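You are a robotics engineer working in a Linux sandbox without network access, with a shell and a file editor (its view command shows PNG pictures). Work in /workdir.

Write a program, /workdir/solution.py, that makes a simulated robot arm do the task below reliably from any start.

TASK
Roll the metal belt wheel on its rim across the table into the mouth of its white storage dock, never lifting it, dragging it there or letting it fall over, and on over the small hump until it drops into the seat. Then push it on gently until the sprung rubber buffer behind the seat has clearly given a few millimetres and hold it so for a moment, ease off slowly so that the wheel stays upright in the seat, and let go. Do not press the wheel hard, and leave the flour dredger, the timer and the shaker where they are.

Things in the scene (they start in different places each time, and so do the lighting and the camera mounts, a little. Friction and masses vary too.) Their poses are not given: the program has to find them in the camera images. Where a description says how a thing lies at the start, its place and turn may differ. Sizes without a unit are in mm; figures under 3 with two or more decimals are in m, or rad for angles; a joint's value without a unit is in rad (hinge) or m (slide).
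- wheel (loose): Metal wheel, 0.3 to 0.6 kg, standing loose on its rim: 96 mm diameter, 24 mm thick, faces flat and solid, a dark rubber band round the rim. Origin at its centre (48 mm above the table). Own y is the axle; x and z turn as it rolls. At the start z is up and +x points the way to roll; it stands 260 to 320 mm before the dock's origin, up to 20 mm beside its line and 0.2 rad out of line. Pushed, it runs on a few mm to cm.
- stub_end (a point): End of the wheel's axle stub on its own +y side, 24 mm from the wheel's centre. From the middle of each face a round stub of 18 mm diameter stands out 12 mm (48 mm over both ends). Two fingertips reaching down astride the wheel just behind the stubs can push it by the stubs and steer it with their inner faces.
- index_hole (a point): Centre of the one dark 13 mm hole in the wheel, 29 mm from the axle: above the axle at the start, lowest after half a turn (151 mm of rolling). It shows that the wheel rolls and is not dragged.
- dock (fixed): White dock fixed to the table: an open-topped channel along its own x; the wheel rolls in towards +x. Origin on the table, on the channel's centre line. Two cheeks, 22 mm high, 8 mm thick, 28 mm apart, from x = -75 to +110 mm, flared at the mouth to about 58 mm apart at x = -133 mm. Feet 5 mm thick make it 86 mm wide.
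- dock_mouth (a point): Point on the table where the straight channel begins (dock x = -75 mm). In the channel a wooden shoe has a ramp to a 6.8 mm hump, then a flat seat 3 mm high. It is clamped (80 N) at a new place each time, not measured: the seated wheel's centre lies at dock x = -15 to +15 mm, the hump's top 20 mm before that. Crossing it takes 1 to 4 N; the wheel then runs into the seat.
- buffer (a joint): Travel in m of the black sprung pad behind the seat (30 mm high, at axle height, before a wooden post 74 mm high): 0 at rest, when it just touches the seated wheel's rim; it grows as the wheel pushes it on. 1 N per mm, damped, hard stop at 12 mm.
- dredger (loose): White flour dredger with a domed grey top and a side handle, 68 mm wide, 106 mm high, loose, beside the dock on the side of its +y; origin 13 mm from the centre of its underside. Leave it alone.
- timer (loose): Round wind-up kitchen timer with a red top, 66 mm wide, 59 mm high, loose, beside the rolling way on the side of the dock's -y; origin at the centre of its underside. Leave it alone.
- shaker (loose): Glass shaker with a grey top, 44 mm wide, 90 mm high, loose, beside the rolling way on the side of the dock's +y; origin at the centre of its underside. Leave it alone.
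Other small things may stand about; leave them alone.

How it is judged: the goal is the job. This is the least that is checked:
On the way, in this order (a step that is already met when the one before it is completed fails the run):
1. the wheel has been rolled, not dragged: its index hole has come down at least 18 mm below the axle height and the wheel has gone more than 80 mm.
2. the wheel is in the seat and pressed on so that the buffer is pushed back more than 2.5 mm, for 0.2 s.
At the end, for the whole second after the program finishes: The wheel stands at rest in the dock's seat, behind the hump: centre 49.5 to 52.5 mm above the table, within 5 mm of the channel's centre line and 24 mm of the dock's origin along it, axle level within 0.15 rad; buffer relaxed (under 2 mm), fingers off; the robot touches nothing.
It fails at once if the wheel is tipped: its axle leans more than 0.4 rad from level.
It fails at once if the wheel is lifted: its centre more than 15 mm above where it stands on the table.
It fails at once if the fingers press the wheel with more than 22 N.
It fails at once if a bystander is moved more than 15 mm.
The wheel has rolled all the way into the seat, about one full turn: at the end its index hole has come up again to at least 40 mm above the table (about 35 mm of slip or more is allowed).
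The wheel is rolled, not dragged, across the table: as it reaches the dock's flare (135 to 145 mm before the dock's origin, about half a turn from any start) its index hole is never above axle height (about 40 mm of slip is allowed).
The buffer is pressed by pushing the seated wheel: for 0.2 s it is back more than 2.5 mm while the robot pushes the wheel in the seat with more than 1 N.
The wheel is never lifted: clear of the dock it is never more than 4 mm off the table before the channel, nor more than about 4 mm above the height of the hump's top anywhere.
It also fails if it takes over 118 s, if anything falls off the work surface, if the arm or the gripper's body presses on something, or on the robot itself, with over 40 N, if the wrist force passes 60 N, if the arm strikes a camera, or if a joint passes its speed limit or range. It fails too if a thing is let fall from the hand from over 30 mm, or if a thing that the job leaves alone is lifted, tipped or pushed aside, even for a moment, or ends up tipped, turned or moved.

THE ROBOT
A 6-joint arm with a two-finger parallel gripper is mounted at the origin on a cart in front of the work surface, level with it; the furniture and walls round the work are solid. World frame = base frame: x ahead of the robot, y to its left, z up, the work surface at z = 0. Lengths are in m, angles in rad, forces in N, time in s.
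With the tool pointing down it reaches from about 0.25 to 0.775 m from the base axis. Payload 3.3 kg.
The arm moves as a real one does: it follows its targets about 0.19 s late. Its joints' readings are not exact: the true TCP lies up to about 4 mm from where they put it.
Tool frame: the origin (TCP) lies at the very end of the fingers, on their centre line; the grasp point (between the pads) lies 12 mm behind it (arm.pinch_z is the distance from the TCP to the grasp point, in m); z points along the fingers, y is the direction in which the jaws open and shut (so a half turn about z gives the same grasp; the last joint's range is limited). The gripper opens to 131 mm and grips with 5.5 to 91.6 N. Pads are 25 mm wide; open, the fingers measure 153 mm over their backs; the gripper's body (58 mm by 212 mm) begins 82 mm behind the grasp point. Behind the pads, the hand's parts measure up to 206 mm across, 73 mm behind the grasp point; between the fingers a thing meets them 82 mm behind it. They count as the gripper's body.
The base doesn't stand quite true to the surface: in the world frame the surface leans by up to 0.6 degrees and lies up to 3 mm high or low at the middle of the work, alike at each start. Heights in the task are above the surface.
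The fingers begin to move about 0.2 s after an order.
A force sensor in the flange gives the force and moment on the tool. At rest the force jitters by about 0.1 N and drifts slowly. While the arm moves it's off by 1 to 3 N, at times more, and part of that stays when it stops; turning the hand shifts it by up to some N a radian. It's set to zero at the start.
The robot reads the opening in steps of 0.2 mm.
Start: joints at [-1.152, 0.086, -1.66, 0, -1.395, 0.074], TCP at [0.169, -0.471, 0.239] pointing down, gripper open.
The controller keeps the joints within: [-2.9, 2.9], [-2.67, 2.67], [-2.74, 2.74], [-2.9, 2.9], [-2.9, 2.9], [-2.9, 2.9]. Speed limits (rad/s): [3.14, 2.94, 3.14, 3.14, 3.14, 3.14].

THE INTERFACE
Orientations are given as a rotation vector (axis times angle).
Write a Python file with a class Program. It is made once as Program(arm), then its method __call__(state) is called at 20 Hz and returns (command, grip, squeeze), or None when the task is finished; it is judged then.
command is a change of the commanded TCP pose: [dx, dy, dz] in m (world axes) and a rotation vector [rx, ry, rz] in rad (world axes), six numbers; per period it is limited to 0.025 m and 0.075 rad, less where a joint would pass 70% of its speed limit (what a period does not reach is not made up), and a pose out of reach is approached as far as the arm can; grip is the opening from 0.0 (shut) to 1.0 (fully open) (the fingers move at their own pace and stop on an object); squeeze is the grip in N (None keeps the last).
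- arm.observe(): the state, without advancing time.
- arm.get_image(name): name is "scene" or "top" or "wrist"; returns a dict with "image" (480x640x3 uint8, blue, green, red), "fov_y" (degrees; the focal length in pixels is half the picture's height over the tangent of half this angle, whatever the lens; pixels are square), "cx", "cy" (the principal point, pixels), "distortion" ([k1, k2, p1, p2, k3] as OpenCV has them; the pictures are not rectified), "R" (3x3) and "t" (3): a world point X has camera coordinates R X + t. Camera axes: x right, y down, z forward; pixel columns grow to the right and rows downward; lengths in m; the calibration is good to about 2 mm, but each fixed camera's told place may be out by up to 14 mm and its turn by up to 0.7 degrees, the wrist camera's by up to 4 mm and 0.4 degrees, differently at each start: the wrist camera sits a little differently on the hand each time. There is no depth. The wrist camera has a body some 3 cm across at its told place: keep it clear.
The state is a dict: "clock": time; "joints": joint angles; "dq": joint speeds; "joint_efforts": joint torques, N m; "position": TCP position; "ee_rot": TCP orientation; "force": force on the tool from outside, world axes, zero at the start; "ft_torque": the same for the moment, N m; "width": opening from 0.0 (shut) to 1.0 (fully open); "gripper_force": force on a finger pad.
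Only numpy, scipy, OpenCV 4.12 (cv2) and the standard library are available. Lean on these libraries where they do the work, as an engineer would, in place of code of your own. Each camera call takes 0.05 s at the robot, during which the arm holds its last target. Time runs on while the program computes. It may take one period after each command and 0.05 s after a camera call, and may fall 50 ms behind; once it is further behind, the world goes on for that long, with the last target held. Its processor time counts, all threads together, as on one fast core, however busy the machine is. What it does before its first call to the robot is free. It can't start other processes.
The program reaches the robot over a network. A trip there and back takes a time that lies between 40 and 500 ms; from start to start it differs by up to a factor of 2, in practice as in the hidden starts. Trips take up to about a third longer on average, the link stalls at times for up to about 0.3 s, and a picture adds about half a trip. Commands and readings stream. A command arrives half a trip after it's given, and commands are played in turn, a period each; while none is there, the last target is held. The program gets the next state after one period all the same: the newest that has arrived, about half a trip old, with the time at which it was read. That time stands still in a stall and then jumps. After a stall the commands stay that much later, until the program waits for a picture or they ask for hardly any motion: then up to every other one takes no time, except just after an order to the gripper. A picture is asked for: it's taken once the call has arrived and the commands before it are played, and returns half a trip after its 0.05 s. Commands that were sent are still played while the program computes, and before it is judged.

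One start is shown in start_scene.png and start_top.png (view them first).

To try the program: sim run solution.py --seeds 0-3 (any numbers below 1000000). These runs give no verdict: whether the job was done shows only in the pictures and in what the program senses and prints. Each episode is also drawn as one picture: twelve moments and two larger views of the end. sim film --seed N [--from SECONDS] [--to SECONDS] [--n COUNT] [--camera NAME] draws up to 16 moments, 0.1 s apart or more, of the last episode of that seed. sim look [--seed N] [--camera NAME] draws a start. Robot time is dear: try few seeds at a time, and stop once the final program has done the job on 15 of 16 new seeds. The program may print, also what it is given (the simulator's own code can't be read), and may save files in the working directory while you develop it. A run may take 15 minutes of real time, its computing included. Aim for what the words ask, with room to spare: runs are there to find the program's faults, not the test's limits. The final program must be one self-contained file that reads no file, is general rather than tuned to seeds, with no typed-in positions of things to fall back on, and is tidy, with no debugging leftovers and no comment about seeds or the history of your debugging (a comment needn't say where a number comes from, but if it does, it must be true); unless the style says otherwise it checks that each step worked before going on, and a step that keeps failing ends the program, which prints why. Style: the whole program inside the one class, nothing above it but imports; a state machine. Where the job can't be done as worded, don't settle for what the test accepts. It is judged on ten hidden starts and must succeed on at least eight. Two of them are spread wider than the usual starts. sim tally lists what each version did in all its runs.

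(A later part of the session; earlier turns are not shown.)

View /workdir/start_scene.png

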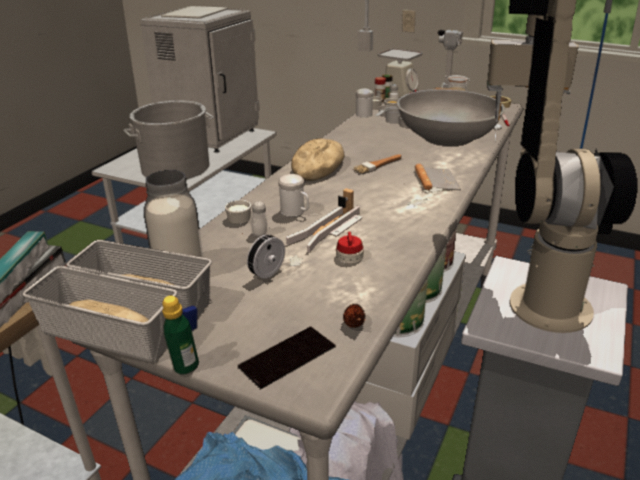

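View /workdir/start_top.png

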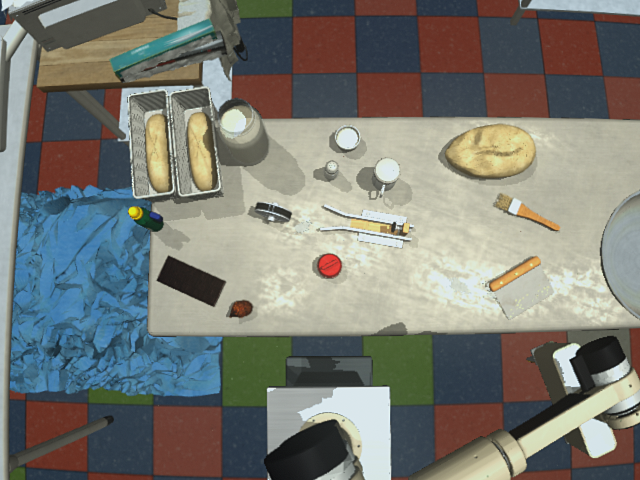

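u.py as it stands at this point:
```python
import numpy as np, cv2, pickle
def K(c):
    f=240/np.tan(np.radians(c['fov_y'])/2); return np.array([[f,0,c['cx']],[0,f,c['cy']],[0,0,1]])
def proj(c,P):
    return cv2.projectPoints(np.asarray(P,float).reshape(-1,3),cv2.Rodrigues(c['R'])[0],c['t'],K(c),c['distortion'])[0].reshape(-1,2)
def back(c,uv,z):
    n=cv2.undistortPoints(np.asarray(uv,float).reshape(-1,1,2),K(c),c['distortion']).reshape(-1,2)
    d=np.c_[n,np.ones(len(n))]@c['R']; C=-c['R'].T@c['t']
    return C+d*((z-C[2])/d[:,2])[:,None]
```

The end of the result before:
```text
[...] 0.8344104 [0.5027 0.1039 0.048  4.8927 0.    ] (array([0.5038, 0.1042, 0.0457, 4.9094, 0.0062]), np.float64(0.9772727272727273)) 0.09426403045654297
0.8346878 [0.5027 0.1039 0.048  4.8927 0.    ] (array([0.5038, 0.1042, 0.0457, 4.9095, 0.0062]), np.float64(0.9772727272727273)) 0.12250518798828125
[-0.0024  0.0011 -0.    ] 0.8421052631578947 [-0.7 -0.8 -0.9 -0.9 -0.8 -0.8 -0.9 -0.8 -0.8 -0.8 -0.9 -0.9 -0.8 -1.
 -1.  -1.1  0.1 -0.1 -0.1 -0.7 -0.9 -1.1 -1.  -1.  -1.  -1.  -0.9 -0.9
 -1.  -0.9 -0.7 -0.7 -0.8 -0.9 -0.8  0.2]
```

```bash
cd /workdir; cat > solution.py <<'E'
import cv2
import numpy as np
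from scipy.interpolate import CubicHermiteSpline, interp1d
from scipy.ndimage import map_coordinates
from scipy.optimize import least_squares
from scipy.spatial.transform import Rotation


class Program:
    """Rolls the wheel into its dock with the two fingers held as a loose fork."""

    PERIOD = 0.05
    FULL_OPENING = 0.131
    PAD_WIDTH = 0.025
    RADIUS = 0.048
    THICKNESS = 0.024
    BAND = 0.0086
    BEHIND = 0.0215
    FORK_WIDE = 0.042
    FORK_SNUG = 0.0256
    TIP_HEIGHT = 0.037
    ALIGNED_AT = -0.125

    def __init__(self, arm):
        self.arm = arm
        self.sensed = None
        self.target = None
        self.opening = 0.0
        self.camera_shift = np.zeros(3)
        self.dock = self.wheel = self.seat = None
        self.running = self.find_things()

    def __call__(self, state):
        self.sensed = state
        while self.running is not None:
            try:
                return next(self.running), self.opening / self.FULL_OPENING, 5.5
            except StopIteration as done:
                self.running = done.value() if done.value else None
            except RuntimeError as reason:
                print(f"Giving up: {reason}")
                self.running = self.back_out()
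        return None

    # States

    def find_things(self):
        view = self.look("top")
        score, self.dock = max((self.search(view, "white", self.dock_edges, guess, (0.048, 0.006, 0.08), 0.003, 0.15)
                                for guess in self.shoe_candidates(view)), key=lambda found: found[0], default=(0, None))
        self.require(score > 0.6, "no dock in the top picture")
        start = self.shifted(self.dock, -0.29, 0, self.RADIUS)
        score, self.wheel = self.search(view, "light", self.wheel_edges, start, (0.075, 0.06, 0.36), 0.003, 0.8)
        self.require(score > 0.5, "no wheel in the top picture")
        turn = Rotation.from_rotvec(self.sensed["ee_rot"])
        ahead = turn.apply([1, 0, 0])
        self.target = np.r_[self.sensed["position"], np.arctan2(ahead[1], ahead[0]), 0]
        yield np.r_[0, 0, 0, (Rotation.from_euler("ZX", [self.target[3], np.pi]) * turn.inv()).as_rotvec()]
        return self.survey_dock

    def survey_dock(self):
        yield from self.glide([self.shifted(self.dock, -0.065, 0, 0.22)], 0.25)
        yield from self.settle()
        view = self.look("wrist")
        hand = np.r_[self.sensed["position"], self.target[3:]]
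        pads, share = self.fit(view, "orange", self.pad_edges, hand, (0.005, 0.005, 0, 0, 0), 0.2, (16, 4, 2))
        self.require(share > 0.6, "the finger pads are not where the wrist camera should see them")
        self.camera_shift = -self.local(hand, pads[:3])
        view["eye"] += hand[:3] - pads[:3]
        _, guess = self.search(view, "white", self.dock_edges, self.dock, (0.04, 0.04, 0.08), 0.002, 0.15)
        self.dock, share = self.fit(view, "white", self.dock_edges, guess, (0.005, 0.005, 0.002, 0.05, 0), 0.05)
        self.require(share > 0.5, "the dock does not fit the wrist picture")
        score, pad = self.search(view, "light", self.buffer_edges, self.dock, (0.022, 0, 0), 0.001, 1.5)
        self.seat = self.local(self.dock, pad[:3])[0]
        print("dock", self.dock.round(4), share, "shift", self.camera_shift.round(4), "seat", self.seat, score)
        return self.survey_wheel

    def survey_wheel(self):
        self.opening = self.FORK_WIDE
        yield from self.glide([self.shifted(self.wheel, -0.05, 0, 0.11)], 0.2)
        yield from self.find_wheel(self.wheel, (0.04, 0.04, 0.16), 0.005)
        self.level = self.wheel[2] - self.RADIUS
        return self.straddle

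    def straddle(self):
        fork = self.fork_pose(self.wheel, gap=0.008)
        above = fork + [0, 0, 0.085, 0, 0]
        yield from self.glide([above], 0.08)
        yield from self.find_wheel(self.wheel, (0.004, 0.004, 0.04), 0.002)
        fork = self.fork_pose(self.wheel, gap=0.008)
        yield from self.glide([fork], 0.06)
        yield from self.find_wheel(self.wheel, (0.004, 0.004, 0.04))
        yield from self.glide([self.fork_pose(self.wheel, gap=0.004)], 0.02)
        self.opening = self.FORK_SNUG
        yield from self.wait(0.6)
        return self.roll

    def roll(self):
        for _ in range(24):
            x, y, _ = self.local(self.dock, self.wheel[:3])
            if x > self.seat - 0.008:
                return self.press
            heading = self.wrap(self.wheel[3] - self.dock[3])
            path = CubicHermiteSpline([x, max(self.ALIGNED_AT, x + 0.06)], [y, 0], [np.tan(heading), 0])
            length = np.clip(0.08 / (abs(path(x, 2)) + 1e-6), 0.012, 0.030)
            length = min(length, self.seat - 0.007 - x)
            along = np.linspace(x, x + length, 8)
            wheels = [self.shifted(self.dock, a, path(a), 0) + [0, 0, 0, np.arctan(path(a, 1)), 0] for a in along]
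            play = (self.FORK_SNUG - self.THICKNESS) / self.PAD_WIDTH
            lead = play * np.clip((wheels[-1][3] - wheels[0][3]) / 0.03, -1, 1)
            print(f"   plan {length*1000:.0f} -> y {path(along[-1])*1000:.1f} h {np.arctan(path(along[-1], 1)):.3f} lead {lead:.3f}")
            yield from self.glide([self.fork_pose(w) + [0, 0, 0, lead, 0] for w in wheels], 0.025)
            guess = self.shifted(wheels[-1], 0.010, 0, 0)
            guess[2] = self.level + self.RADIUS
            yield from self.find_wheel(guess, (0.018, 0.006, 0.08))
        raise RuntimeError("the wheel does not reach the seat")

    def press(self):
        seated = self.shifted(self.dock, self.seat, 0, 0)
        for gap in (0.003, 0, -0.002, -0.004, -0.006, -0.003, 0, 0.004):
            yield from self.glide([self.fork_pose(seated, gap)], 0.006)
            yield from self.wait(0.6)
            self.look("wrist")
            print(gap, self.local(self.dock * [0, 0, 0, 1, 0], self.sensed["force"]).round(2))
        return self.back_out

    def back_out(self):
        if self.target is not None:
            self.opening = self.FORK_WIDE
            yield from self.wait(0.8)
            yield from self.glide([self.target + [0, 0, 0.1, 0, 0]], 0.08)
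            yield from self.wait(0.3)
            self.look("wrist")

    # Motion

    def glide(self, poses, speed):
        """Moves the hand through the poses, starting and stopping smoothly."""
        knots = np.array([self.target, *poses])
        knots[:, 3] = np.unwrap(knots[:, 3])
        legs = np.diff(knots, axis=0)
        turn_speed = min(0.6, 8 * speed)
        times = np.r_[0, np.cumsum(np.linalg.norm(legs[:, :3], axis=1) / speed + np.abs(legs[:, 3]) / turn_speed + 1e-6)]
        ramp = 6
        count = int(times[-1] / self.PERIOD) + ramp
        pace = np.minimum(np.minimum(np.arange(count) + 0.5, count - np.arange(count) - 0.5), ramp)
        for pose in interp1d(times / times[-1], knots, axis=0)(np.minimum(np.cumsum(pace) / pace.sum(), 1)):
            step, self.target = pose - self.target, pose
            yield np.r_[step[:3], 0, 0, step[3]]

    def wait(self, seconds):
        for _ in range(round(seconds / self.PERIOD)):
            yield np.zeros(6)

    def settle(self):
        yield from self.wait(0.4)
        for _ in range(80):
            if (np.linalg.norm(self.sensed["position"] - self.target[:3]) < 0.001
                    and np.abs(self.sensed["dq"]).max() < 0.005):
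                return
            yield np.zeros(6)
        raise RuntimeError("the arm does not come to rest at its target")

    def fork_pose(self, wheel, gap=0.0):
        pose = self.shifted(wheel * [1, 1, 1, 1, 0], -self.BEHIND - gap, 0, 0)
        pose[2] = self.level + self.TIP_HEIGHT
        return pose

    # Vision

    def look(self, camera):
        shot = self.arm.get_image(camera)
        self.sensed = self.arm.observe()
        return self.make_view(shot, camera)

    def make_view(self, shot, camera):
        focal = 240 / np.tan(np.radians(shot["fov_y"]) / 2)
        lens = np.array([[focal, 0, shot["cx"]], [0, focal, shot["cy"]], [0, 0, 1]])
        image = cv2.undistort(shot["image"], lens, np.asarray(shot["distortion"]))
        blue, green, red = cv2.split(np.log(image.astype(np.float32) + 10))
        turn = np.asarray(shot["R"])
        view = {"matrix": lens @ turn, "eye": -turn.T @ shot["t"], "white": blue,
                "light": (blue + green + red) / 3, "orange": red - blue, "red": red - green}
        if camera == "wrist":
            view["eye"] += self.place(self.target, self.camera_shift) - self.target[:3]
            view["light"] = cv2.morphologyEx(view["light"], cv2.MORPH_OPEN, np.ones((9, 1), np.uint8))
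        return view

    def find_wheel(self, guess, span, height_doubt=0.0005):
        yield from self.wait(0.3)
        view = self.look("wrist")
        _, guess = self.search(view, "light", self.wheel_edges, guess, span, 0.002, 0.8)
        self.wheel, share = self.fit(view, "light", self.wheel_edges, guess, (0.005, 0.005, height_doubt, 0.05, 0.02), 0.2)
        print(f"{self.sensed['clock']:.1f} wheel", (self.local(self.dock, self.wheel[:3]) * 1000).round(1),
              f"h {self.wrap(self.wheel[3] - self.dock[3]):.3f} lean {self.wheel[4]:.3f} share {share:.2f} in fork",
              (self.local(self.target, self.wheel[:3]) * 1000).round(1), f"{self.wrap(self.wheel[3] - self.target[3]):.3f}",
              self.local(self.target * [0, 0, 0, 1, 0], self.sensed["force"]).round(1))
        self.require(share > 0.5, "the wheel does not fit the wrist picture")

    def shoe_candidates(self, view):
        mask = ((view["orange"] > 0.42) & (view["red"] < 0.5)).astype(np.uint8)
        for contour in cv2.findContours(mask, cv2.RETR_EXTERNAL, cv2.CHAIN_APPROX_SIMPLE)[0]:
            rays = np.c_[contour[:, 0], np.ones(len(contour))] @ np.linalg.inv(view["matrix"]).T
            outline = (view["eye"] - rays * view["eye"][2] / rays[:, 2:])[:, :2]
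            centre, size, angle = cv2.minAreaRect(outline.astype(np.float32))
            if 0.010 < min(size) < 0.040 < max(size) < 0.190 and centre[0] > 0.2 and np.hypot(*centre) < 0.8:
                yaw = np.radians(angle + 90 * (size[1] > size[0]))
                yield np.r_[centre, 0, yaw, 0]
                yield np.r_[centre, 0, yaw - np.pi, 0]

    def search(self, view, channel, model, pose, span, step, contrast):
        edges = model(pose, view)
        grid = np.stack(np.meshgrid(*(np.arange(-s, s + 1e-9, step) for s in span[:2]), [0.0]), -1).reshape(-1, 3)
        shifts = self.place(pose, grid) - pose[:3]
        moves = (shifts @ view["matrix"].T).astype(np.float32)
        best = (-np.inf, pose)
        for turn in np.arange(-span[2], span[2] + 1e-9, 0.04):
            turned = pose + [0, 0, 0, turn, 0]
            sides = []
            for side in (step, -step):
                points = self.place(turned, edges[:, :3] + side * edges[:, 3:])
                rays = ((points - view["eye"]) @ view["matrix"].T).astype(np.float32)
                u, v, depth = (rays[:, i] + moves[:, i, None] for i in range(3))
                sides.append(cv2.remap(view[channel], u / depth, v / depth, cv2.INTER_LINEAR, borderMode=cv2.BORDER_REPLICATE))
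            scores = np.tanh((sides[0] - sides[1]) / contrast).mean(axis=1)
            if scores.max() > best[0]:
                best = (scores.max(), turned + np.r_[shifts[scores.argmax()], 0, 0])
        return best

    def fit(self, view, channel, model, guess, doubt, contrast, reaches=(5, 3, 2)):
        step = np.zeros(5)
        for reach in reaches:
            pose = guess + step * doubt
            edges = model(pose, view)
            pixels = self.project(view, self.place(pose, edges[:, :3]))
            normals = self.project(view, self.place(pose, edges[:, :3] + 0.001 * edges[:, 3:])) - pixels
            normals /= np.linalg.norm(normals, axis=1, keepdims=True)
            seen = np.all((pixels > 4) & (pixels < (636, 325)), axis=1)
            offsets = np.arange(-reach - 1, reach + 1.1, 0.25)
            probes = pixels[:, None] + offsets[:, None] * normals[:, None]
            profile = np.exp(map_coordinates(view[channel], probes.T[::-1], order=1, mode="nearest").T)
            rise = profile[:, 8:] - profile[:, :-8]
            peak = rise.max(axis=1, keepdims=True)
            near = np.abs(np.arange(rise.shape[1]) - rise.argmax(axis=1)[:, None]) <= 6
            weight = np.clip(rise - 0.6 * peak, 0, None) * near + 1e-9
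            found = seen & (peak[:, 0] > contrast * profile.mean(axis=1))
            target = pixels + normals * (weight @ offsets[4:-4] / weight.sum(axis=1))[:, None]

            def misfit(trial):
                error = self.project(view, self.place(guess + trial * doubt, edges[:, :3])) - target
                return np.r_[np.sum(error * normals, axis=1)[found], 0.5 * trial]

            result = least_squares(misfit, step, loss="soft_l1", f_scale=0.4, max_nfev=12)
            step = result.x
        return guess + step * doubt, np.sum(np.abs(result.fun[:-5]) < 1.0) / max(seen.sum(), 1)

    # Edge models

    def dock_edges(self, pose, view):
        return self.mirrored(
            self.line((-0.128, 0.0280, 0.022), (-0.079, 0.0156, 0.022), (0.26, 0.97, 0), 12),
            self.line((-0.126, 0.0345, 0.022), (-0.079, 0.0222, 0.022), (-0.26, -0.97, 0), 12),
            self.line((-0.070, 0.0146, 0.022), (0.025, 0.0146, 0.022), (0, 1, 0), 16),
            self.line((-0.070, 0.0212, 0.022), (-0.040, 0.0212, 0.022), (0, -1, 0), 6),
            self.line((-0.026, 0.0426, 0.005), (0.080, 0.0426, 0.005), (0, -1, 0), 16),
            self.line((-0.030, 0.027, 0.005), (-0.030, 0.040, 0.005), (1, 0, 0), 5))

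    def wheel_edges(self, pose, view):
        eye = self.local(pose, view["eye"])
        middle = np.arctan2(eye[0], eye[2])
        half = np.arccos(self.RADIUS / np.hypot(eye[0], eye[2]))
        angles = middle + np.linspace(-1, 1, 36) * (half - 0.25)
        edges = [[self.RADIUS * np.sin(a), self.BAND, self.RADIUS * np.cos(a), 0, 1, 0] for a in angles]
        for a in (middle - half, middle + half):
            out = np.array([np.sin(a), 0, np.cos(a)])
            edges.append(self.line(self.RADIUS * out + (0, 0.001, 0), self.RADIUS * out + (0, 0.006, 0), out, 4))
        return self.mirrored(*edges)

    def pad_edges(self, pose, view):
        return self.mirrored(self.line((0.0125, 0.0027, 0.006), (0.0125, 0.0027, 0.040), (0, -1, 0), 16),
                             self.line((0.0125, 0.0005, 0.0), (0.0125, 0.0015, 0.0), (-1, 0, 0), 3))

    def buffer_edges(self, pose, view):
        return self.mirrored(self.line((self.RADIUS, 0.001, 0.036), (self.RADIUS, 0.008, 0.036), (-1, 0, 0), 6))

    @staticmethod
    def line(start, end, bright, count):
        return np.hstack([np.linspace(start, end, count), np.tile(bright, (count, 1))])

    @staticmethod
    def mirrored(*edges):
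        edges = np.vstack(edges)
        return np.vstack([edges, edges * [1, -1, 1, 1, -1, 1]])

    # Geometry

    @staticmethod
    def place(pose, points):
        return Rotation.from_euler("ZX", pose[3:]).apply(points) + pose[:3]

    @staticmethod
    def local(pose, points):
        return Rotation.from_euler("ZX", pose[3:]).apply(points - pose[:3], inverse=True)

    def shifted(self, pose, *offset):
        return np.r_[self.place(pose, offset), pose[3], 0]

    @staticmethod
    def project(view, points):
        rays = (points - view["eye"]) @ view["matrix"].T
        return rays[:, :2] / rays[:, 2:]

    @staticmethod
    def wrap(angle):
        return (angle + np.pi) % (2 * np.pi) - np.pi

    @staticmethod
    def require(condition, reason):
        if not condition:
            raise RuntimeError(reason)
E
cat > wrap.txt <<'E'


_Base = Program
class Program(_Base):
    def __init__(self, arm):
        import pickle
        self._shots=[]; self._tr=[]
        super().__init__(arm)
    def make_view(self, shot, camera):
        c=dict(shot); c['name']=camera; c['st']=self.sensed
        for k in ('target','dock','wheel','seat','camera_shift','level'): c[k]=getattr(self,k,None)
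        c['state']=self.running.__name__
        self._shots.append(c)
        return super().make_view(shot,camera)
    def __call__(self, st):
        import pickle
        out=super().__call__(st)
        if self.target is not None:
            self._tr.append(np.r_[st['clock'],st['position'],st['force'],st['width'],st['gripper_force'],self.target])
        if out is None:
            for n in ('scene',): self.running=self.wait(0); self.look(n)
            key='%d'%abs(self._shots[0]['t'][0]*1e6)
            print('saved',key)
            pickle.dump((self._shots,np.array(self._tr)),open(f'dat/r_{key}.pkl','wb'))
        return out
E
cat > t2.py <<'E'
from u import *
from solution import Program
import time
np.set_printoptions(precision=4,suppress=True)
p=Program(None)
c=pickle.load(open('dat/p0.pkl','rb'))['top']
for i in range(8,0,-1):
    c['image']=cv2.imread(f'pics/look_{i}.png');v=p.make_view(c,'top');t=time.time()
    r=sorted((p.search(v, "white", p.dock_edges, g, (0.048, 0.006, 0.08), 0.003, 0.15) for g in p.shoe_candidates(v)),key=lambda f:-f[0])
    d=r[0][1];s,w=p.search(v, "light", p.wheel_edges, p.shifted(d,-.29,0,.048), (0.075, 0.06, 0.36), 0.003, 0.8)
    print(i,[round(float(a[0]),2) for a in r[:3]],d,s,w,time.time()-t)
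L,tr=pickle.load(open('dat/p1.pkl','rb'))
p.target=np.r_[0,0,0,-1.42,0]
for i in (0,1,2):
    v=p.make_view(L[i],'wrist');t=time.time();s,q=p.search(v,'white',p.dock_edges,d,(.036,.036,.08),.002,.15)
    print(s,q,p.fit(v,'white',p.dock_edges,q,np.array([.005,.005,.002,.05,0]),.05),time.time()-t)
for i in (3,4,5,8,9):
    v=p.make_view(L[i],'wrist');t=time.time();s,q=p.search(v,'light',p.wheel_edges,w,(.036,.036,.16),.002,.8)
    print(s,q,p.fit(v,'light',p.wheel_edges,q,np.array([.005,.005,.005,.05,.02]),.2),time.time()-t)
g=np.r_[L[9]['st']['position'],-np.pi/2+.15,0]
q,s=p.fit(v,'orange',p.pad_edges,g,(.005,.005,0,0,0),.2,(16,4,2));print(p.local(g,q[:3]),s)
E
python3 t2.py
```

```text
8 [0.85, 0.42, 0.33] [ 0.4402 -0.2289  0.     -1.4437  0.    ] 0.929834 [ 0.4034  0.0588  0.048  -1.6037  0.    ] 0.282423734664917
7 [0.95, 0.46, 0.36] [ 0.519  -0.0126  0.     -1.6856  0.    ] 0.9293657 [ 0.5316  0.2537  0.048  -1.5656  0.    ] 0.17293667793273926
6 [0.88, 0.42, 0.35] [ 0.5123 -0.1336  0.     -1.6644  0.    ] 0.7252796 [ 0.5442  0.1427  0.048  -1.5844  0.    ] 0.2723579406738281
5 [0.91, 0.45, 0.34] [ 0.4193 -0.0998  0.     -1.6638  0.    ] 0.81931394 [ 0.4462  0.1889  0.048  -1.8238  0.    ] 0.2967722415924072
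4 [0.88, 0.45, 0.33] [ 0.4283 -0.1714  0.     -1.732   0.    ] 0.9044987 [ 0.4906  0.1183  0.048  -1.572   0.    ] 0.30248284339904785
3 [0.88, 0.46, 0.33] [ 0.4391 -0.1248  0.     -1.5439  0.    ] 0.8586788 [ 0.4314  0.1621  0.048  -1.4639  0.    ] 0.20672059059143066
2 [0.84, 0.46, 0.34] [ 0.4921 -0.159   0.     -1.7283  0.    ] 0.88748306 [ 0.5229  0.1116  0.048  -1.8083  0.    ] 0.17074060440063477
1 [0.96, 0.49, 0.37] [ 0.5335 -0.171   0.     -1.3905  0.    ] 0.9160566 [ 0.4957  0.1199  0.048  -1.3905  0.    ] 0.14202380180358887
0.9344169 [ 0.5446 -0.1873  0.     -1.3905  0.    ] (array([ 0.5442, -0.1874, -0.006 , -1.3917,  0.    ]), np.float64(0.9769230769230769)) 0.15472149848937988
0.91217595 [ 0.5446 -0.1873  0.     -1.3905  0.    ] (array([ 0.5443, -0.1876, -0.0049, -1.392 ,  0.    ]), np.float64(0.991869918699187)) 0.07094001770019531
0.8381693 [ 0.5446 -0.1873  0.     -1.3905  0.    ] (array([ 0.544 , -0.1884, -0.0056, -1.3939,  0.    ]), np.float64(0.9529411764705882)) 0.08262205123901367
0.6882376 [ 0.5045  0.1052  0.048  -1.3905  0.    ] (array([ 0.5039,  0.1044,  0.0455, -1.3748,  0.0074]), np.float64(1.0)) 0.07935953140258789
0.7331856 [ 0.5045  0.1052  0.048  -1.3905  0.    ] (array([ 0.5041,  0.1042,  0.0459, -1.3751,  0.0071]), np.float64(1.0)) 0.09424114227294922
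0.7050529 [ 0.5025  0.1049  0.048  -1.3905  0.    ] (array([ 0.5029,  0.1065,  0.0543, -1.3717,  0.0024]), np.float64(0.8977272727272727)) 0.0896446704864502
0.7063343 [ 0.5025  0.1049  0.048  -1.3905  0.    ] (array([ 0.5029,  0.1066,  0.0545, -1.3716,  0.0029]), np.float64(0.8977272727272727)) 0.05817103385925293
0.7061945 [ 0.5025  0.1049  0.048  -1.3905  0.    ] (array([ 0.5029,  0.1066,  0.0545, -1.3715,  0.0028]), np.float64(0.8977272727272727)) 0.0760035514831543
[-0.0024  0.0011  0.    ] 0.9473684210526315
```

```bash
cd /workdir; sed -i 's/BAND = 0.0086/BAND = 0.0088/; s/self.RADIUS \* out + (0, 0.006, 0), out, 4)/self.RADIUS * out + (0, 0.006, 0), out, 10)/; s/np.linspace(-1, 1, 36)/np.linspace(-1, 1, 30)/' solution.py; python3 t2.py | tail -9; cat solution.py wrap.txt > dev.py; sim run dev.py --seeds 1
```

```text
0.9344169 [ 0.5446 -0.1873  0.     -1.3905  0.    ] (array([ 0.5442, -0.1874, -0.006 , -1.3917,  0.    ]), np.float64(0.9769230769230769)) 0.08927488327026367
0.91217595 [ 0.5446 -0.1873  0.     -1.3905  0.    ] (array([ 0.5443, -0.1876, -0.0049, -1.392 ,  0.    ]), np.float64(0.991869918699187)) 0.061312198638916016
0.8381693 [ 0.5446 -0.1873  0.     -1.3905  0.    ] (array([ 0.544 , -0.1884, -0.0056, -1.3939,  0.    ]), np.float64(0.9529411764705882)) 0.07025980949401855
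0.68174493 [ 0.5045  0.1052  0.048  -1.3905  0.    ] (array([ 0.5039,  0.1045,  0.0443, -1.3748,  0.0071]), np.float64(1.0)) 0.09234619140625
0.70305747 [ 0.5049  0.1033  0.048  -1.3905  0.    ] (array([ 0.5041,  0.1044,  0.0447, -1.3752,  0.0066]), np.float64(1.0)) 0.058953285217285156
0.68302315 [ 0.5025  0.1049  0.048  -1.3905  0.    ] (array([ 0.5033,  0.1066,  0.0548, -1.3765,  0.0106]), np.float64(0.76)) 0.07728385925292969
0.6827458 [ 0.5025  0.1049  0.048  -1.3905  0.    ] (array([ 0.503 ,  0.1067,  0.0551, -1.3746,  0.0042]), np.float64(0.79)) 0.09497427940368652
0.68188906 [ 0.5025  0.1049  0.048  -1.3905  0.    ] (array([ 0.5026,  0.1066,  0.0551, -1.3718, -0.0032]), np.float64(0.8)) 0.0738527774810791
[-0.0024  0.0011  0.    ] 0.9473684210526315
seed 1: ran (34.34 s, 0.42 s of it while the program computed)
  peaks (forces smoothed over 0.04 s; joint_speed as a share of its limit): {'wrist_N': 4.69, 'joint_speed': 0.18}
  printed:
    dock [ 0.5437 -0.1894 -0.0058 -1.3919  0.    ] 1.0 shift [ 0.0024 -0.0011 -0.    ] seat -0.003999999999999984 0.22143555
    7.1 wheel [-294.    11.9   52.5] h 0.017 lean 0.007 share 0.97 in fork [  68.9    4.  -111.3] 0.016 [ 0.4 -0.3  0.4]
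    9.0 wheel [-293.8   12.3   51. ] h 0.017 lean 0.008 share 1.00 in fork [ 29.7   0.4 -75.5] -0.000 [-0.7 -1.   0.2]
    11.4 wheel [-290.1   12.4   51. ] h 0.017 lean 0.004 share 0.62 in fork [33.2  0.1  9.4] 0.000 [ 0.4 -0.2 -0. ]
       plan 25 -> y 11.9 h -0.051 lead -0.064
    15.6 wheel [-262.    12.    52.5] h -0.037 lean 0.011 share 1.00 in fork [24.2  1.7 11. ] 0.078 [-1.   0.1  2.7]
       plan 29 -> y 9.9 h -0.098 lead -0.064
    18.4 wheel [-230.2   10.    52.4] h -0.084 lean 0.011 share 1.00 in fork [24.2  1.9 10.9] 0.077 [-1.1 -0.1  3.8]
       plan 30 -> y 6.7 h -0.124 lead -0.064
    21.0 wheel [-197.5    6.4   52.6] h -0.111 lean 0.018 share 1.00 in fork [24.2  1.6 11.1] 0.076 [-0.4  0.6  4.3]
       plan 30 -> y 2.9 h -0.113 lead -0.004
    23.8 wheel [-165.8    3.5   52.7] h -0.107 lean 0.017 share 1.00 in fork [23.1  0.9 11.2] 0.009 [-0.6  0.5  1.1]
       plan 30 -> y 1.0 h -0.061 lead 0.064
    26.8 wheel [-133.8    1.8   52.7] h -0.034 lean 0.009 share 1.00 in fork [23.5 -0.5 11.2] -0.037 [-0.3 -0.   0.4]
       plan 30 -> y 0.6 h -0.037 lead -0.006
    29.4 wheel [-90.5  -2.3  52.5] h -0.045 lean -0.054 share 0.47 in fork [34.9 -2.3 11. ] -0.002 [-0.8 -0.1 -0.6]
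    Giving up: the wheel does not fit the wrist picture
    saved 16079
seed 1 drawn, picture: /workdir/pics/film_3_1.png
1 run
```

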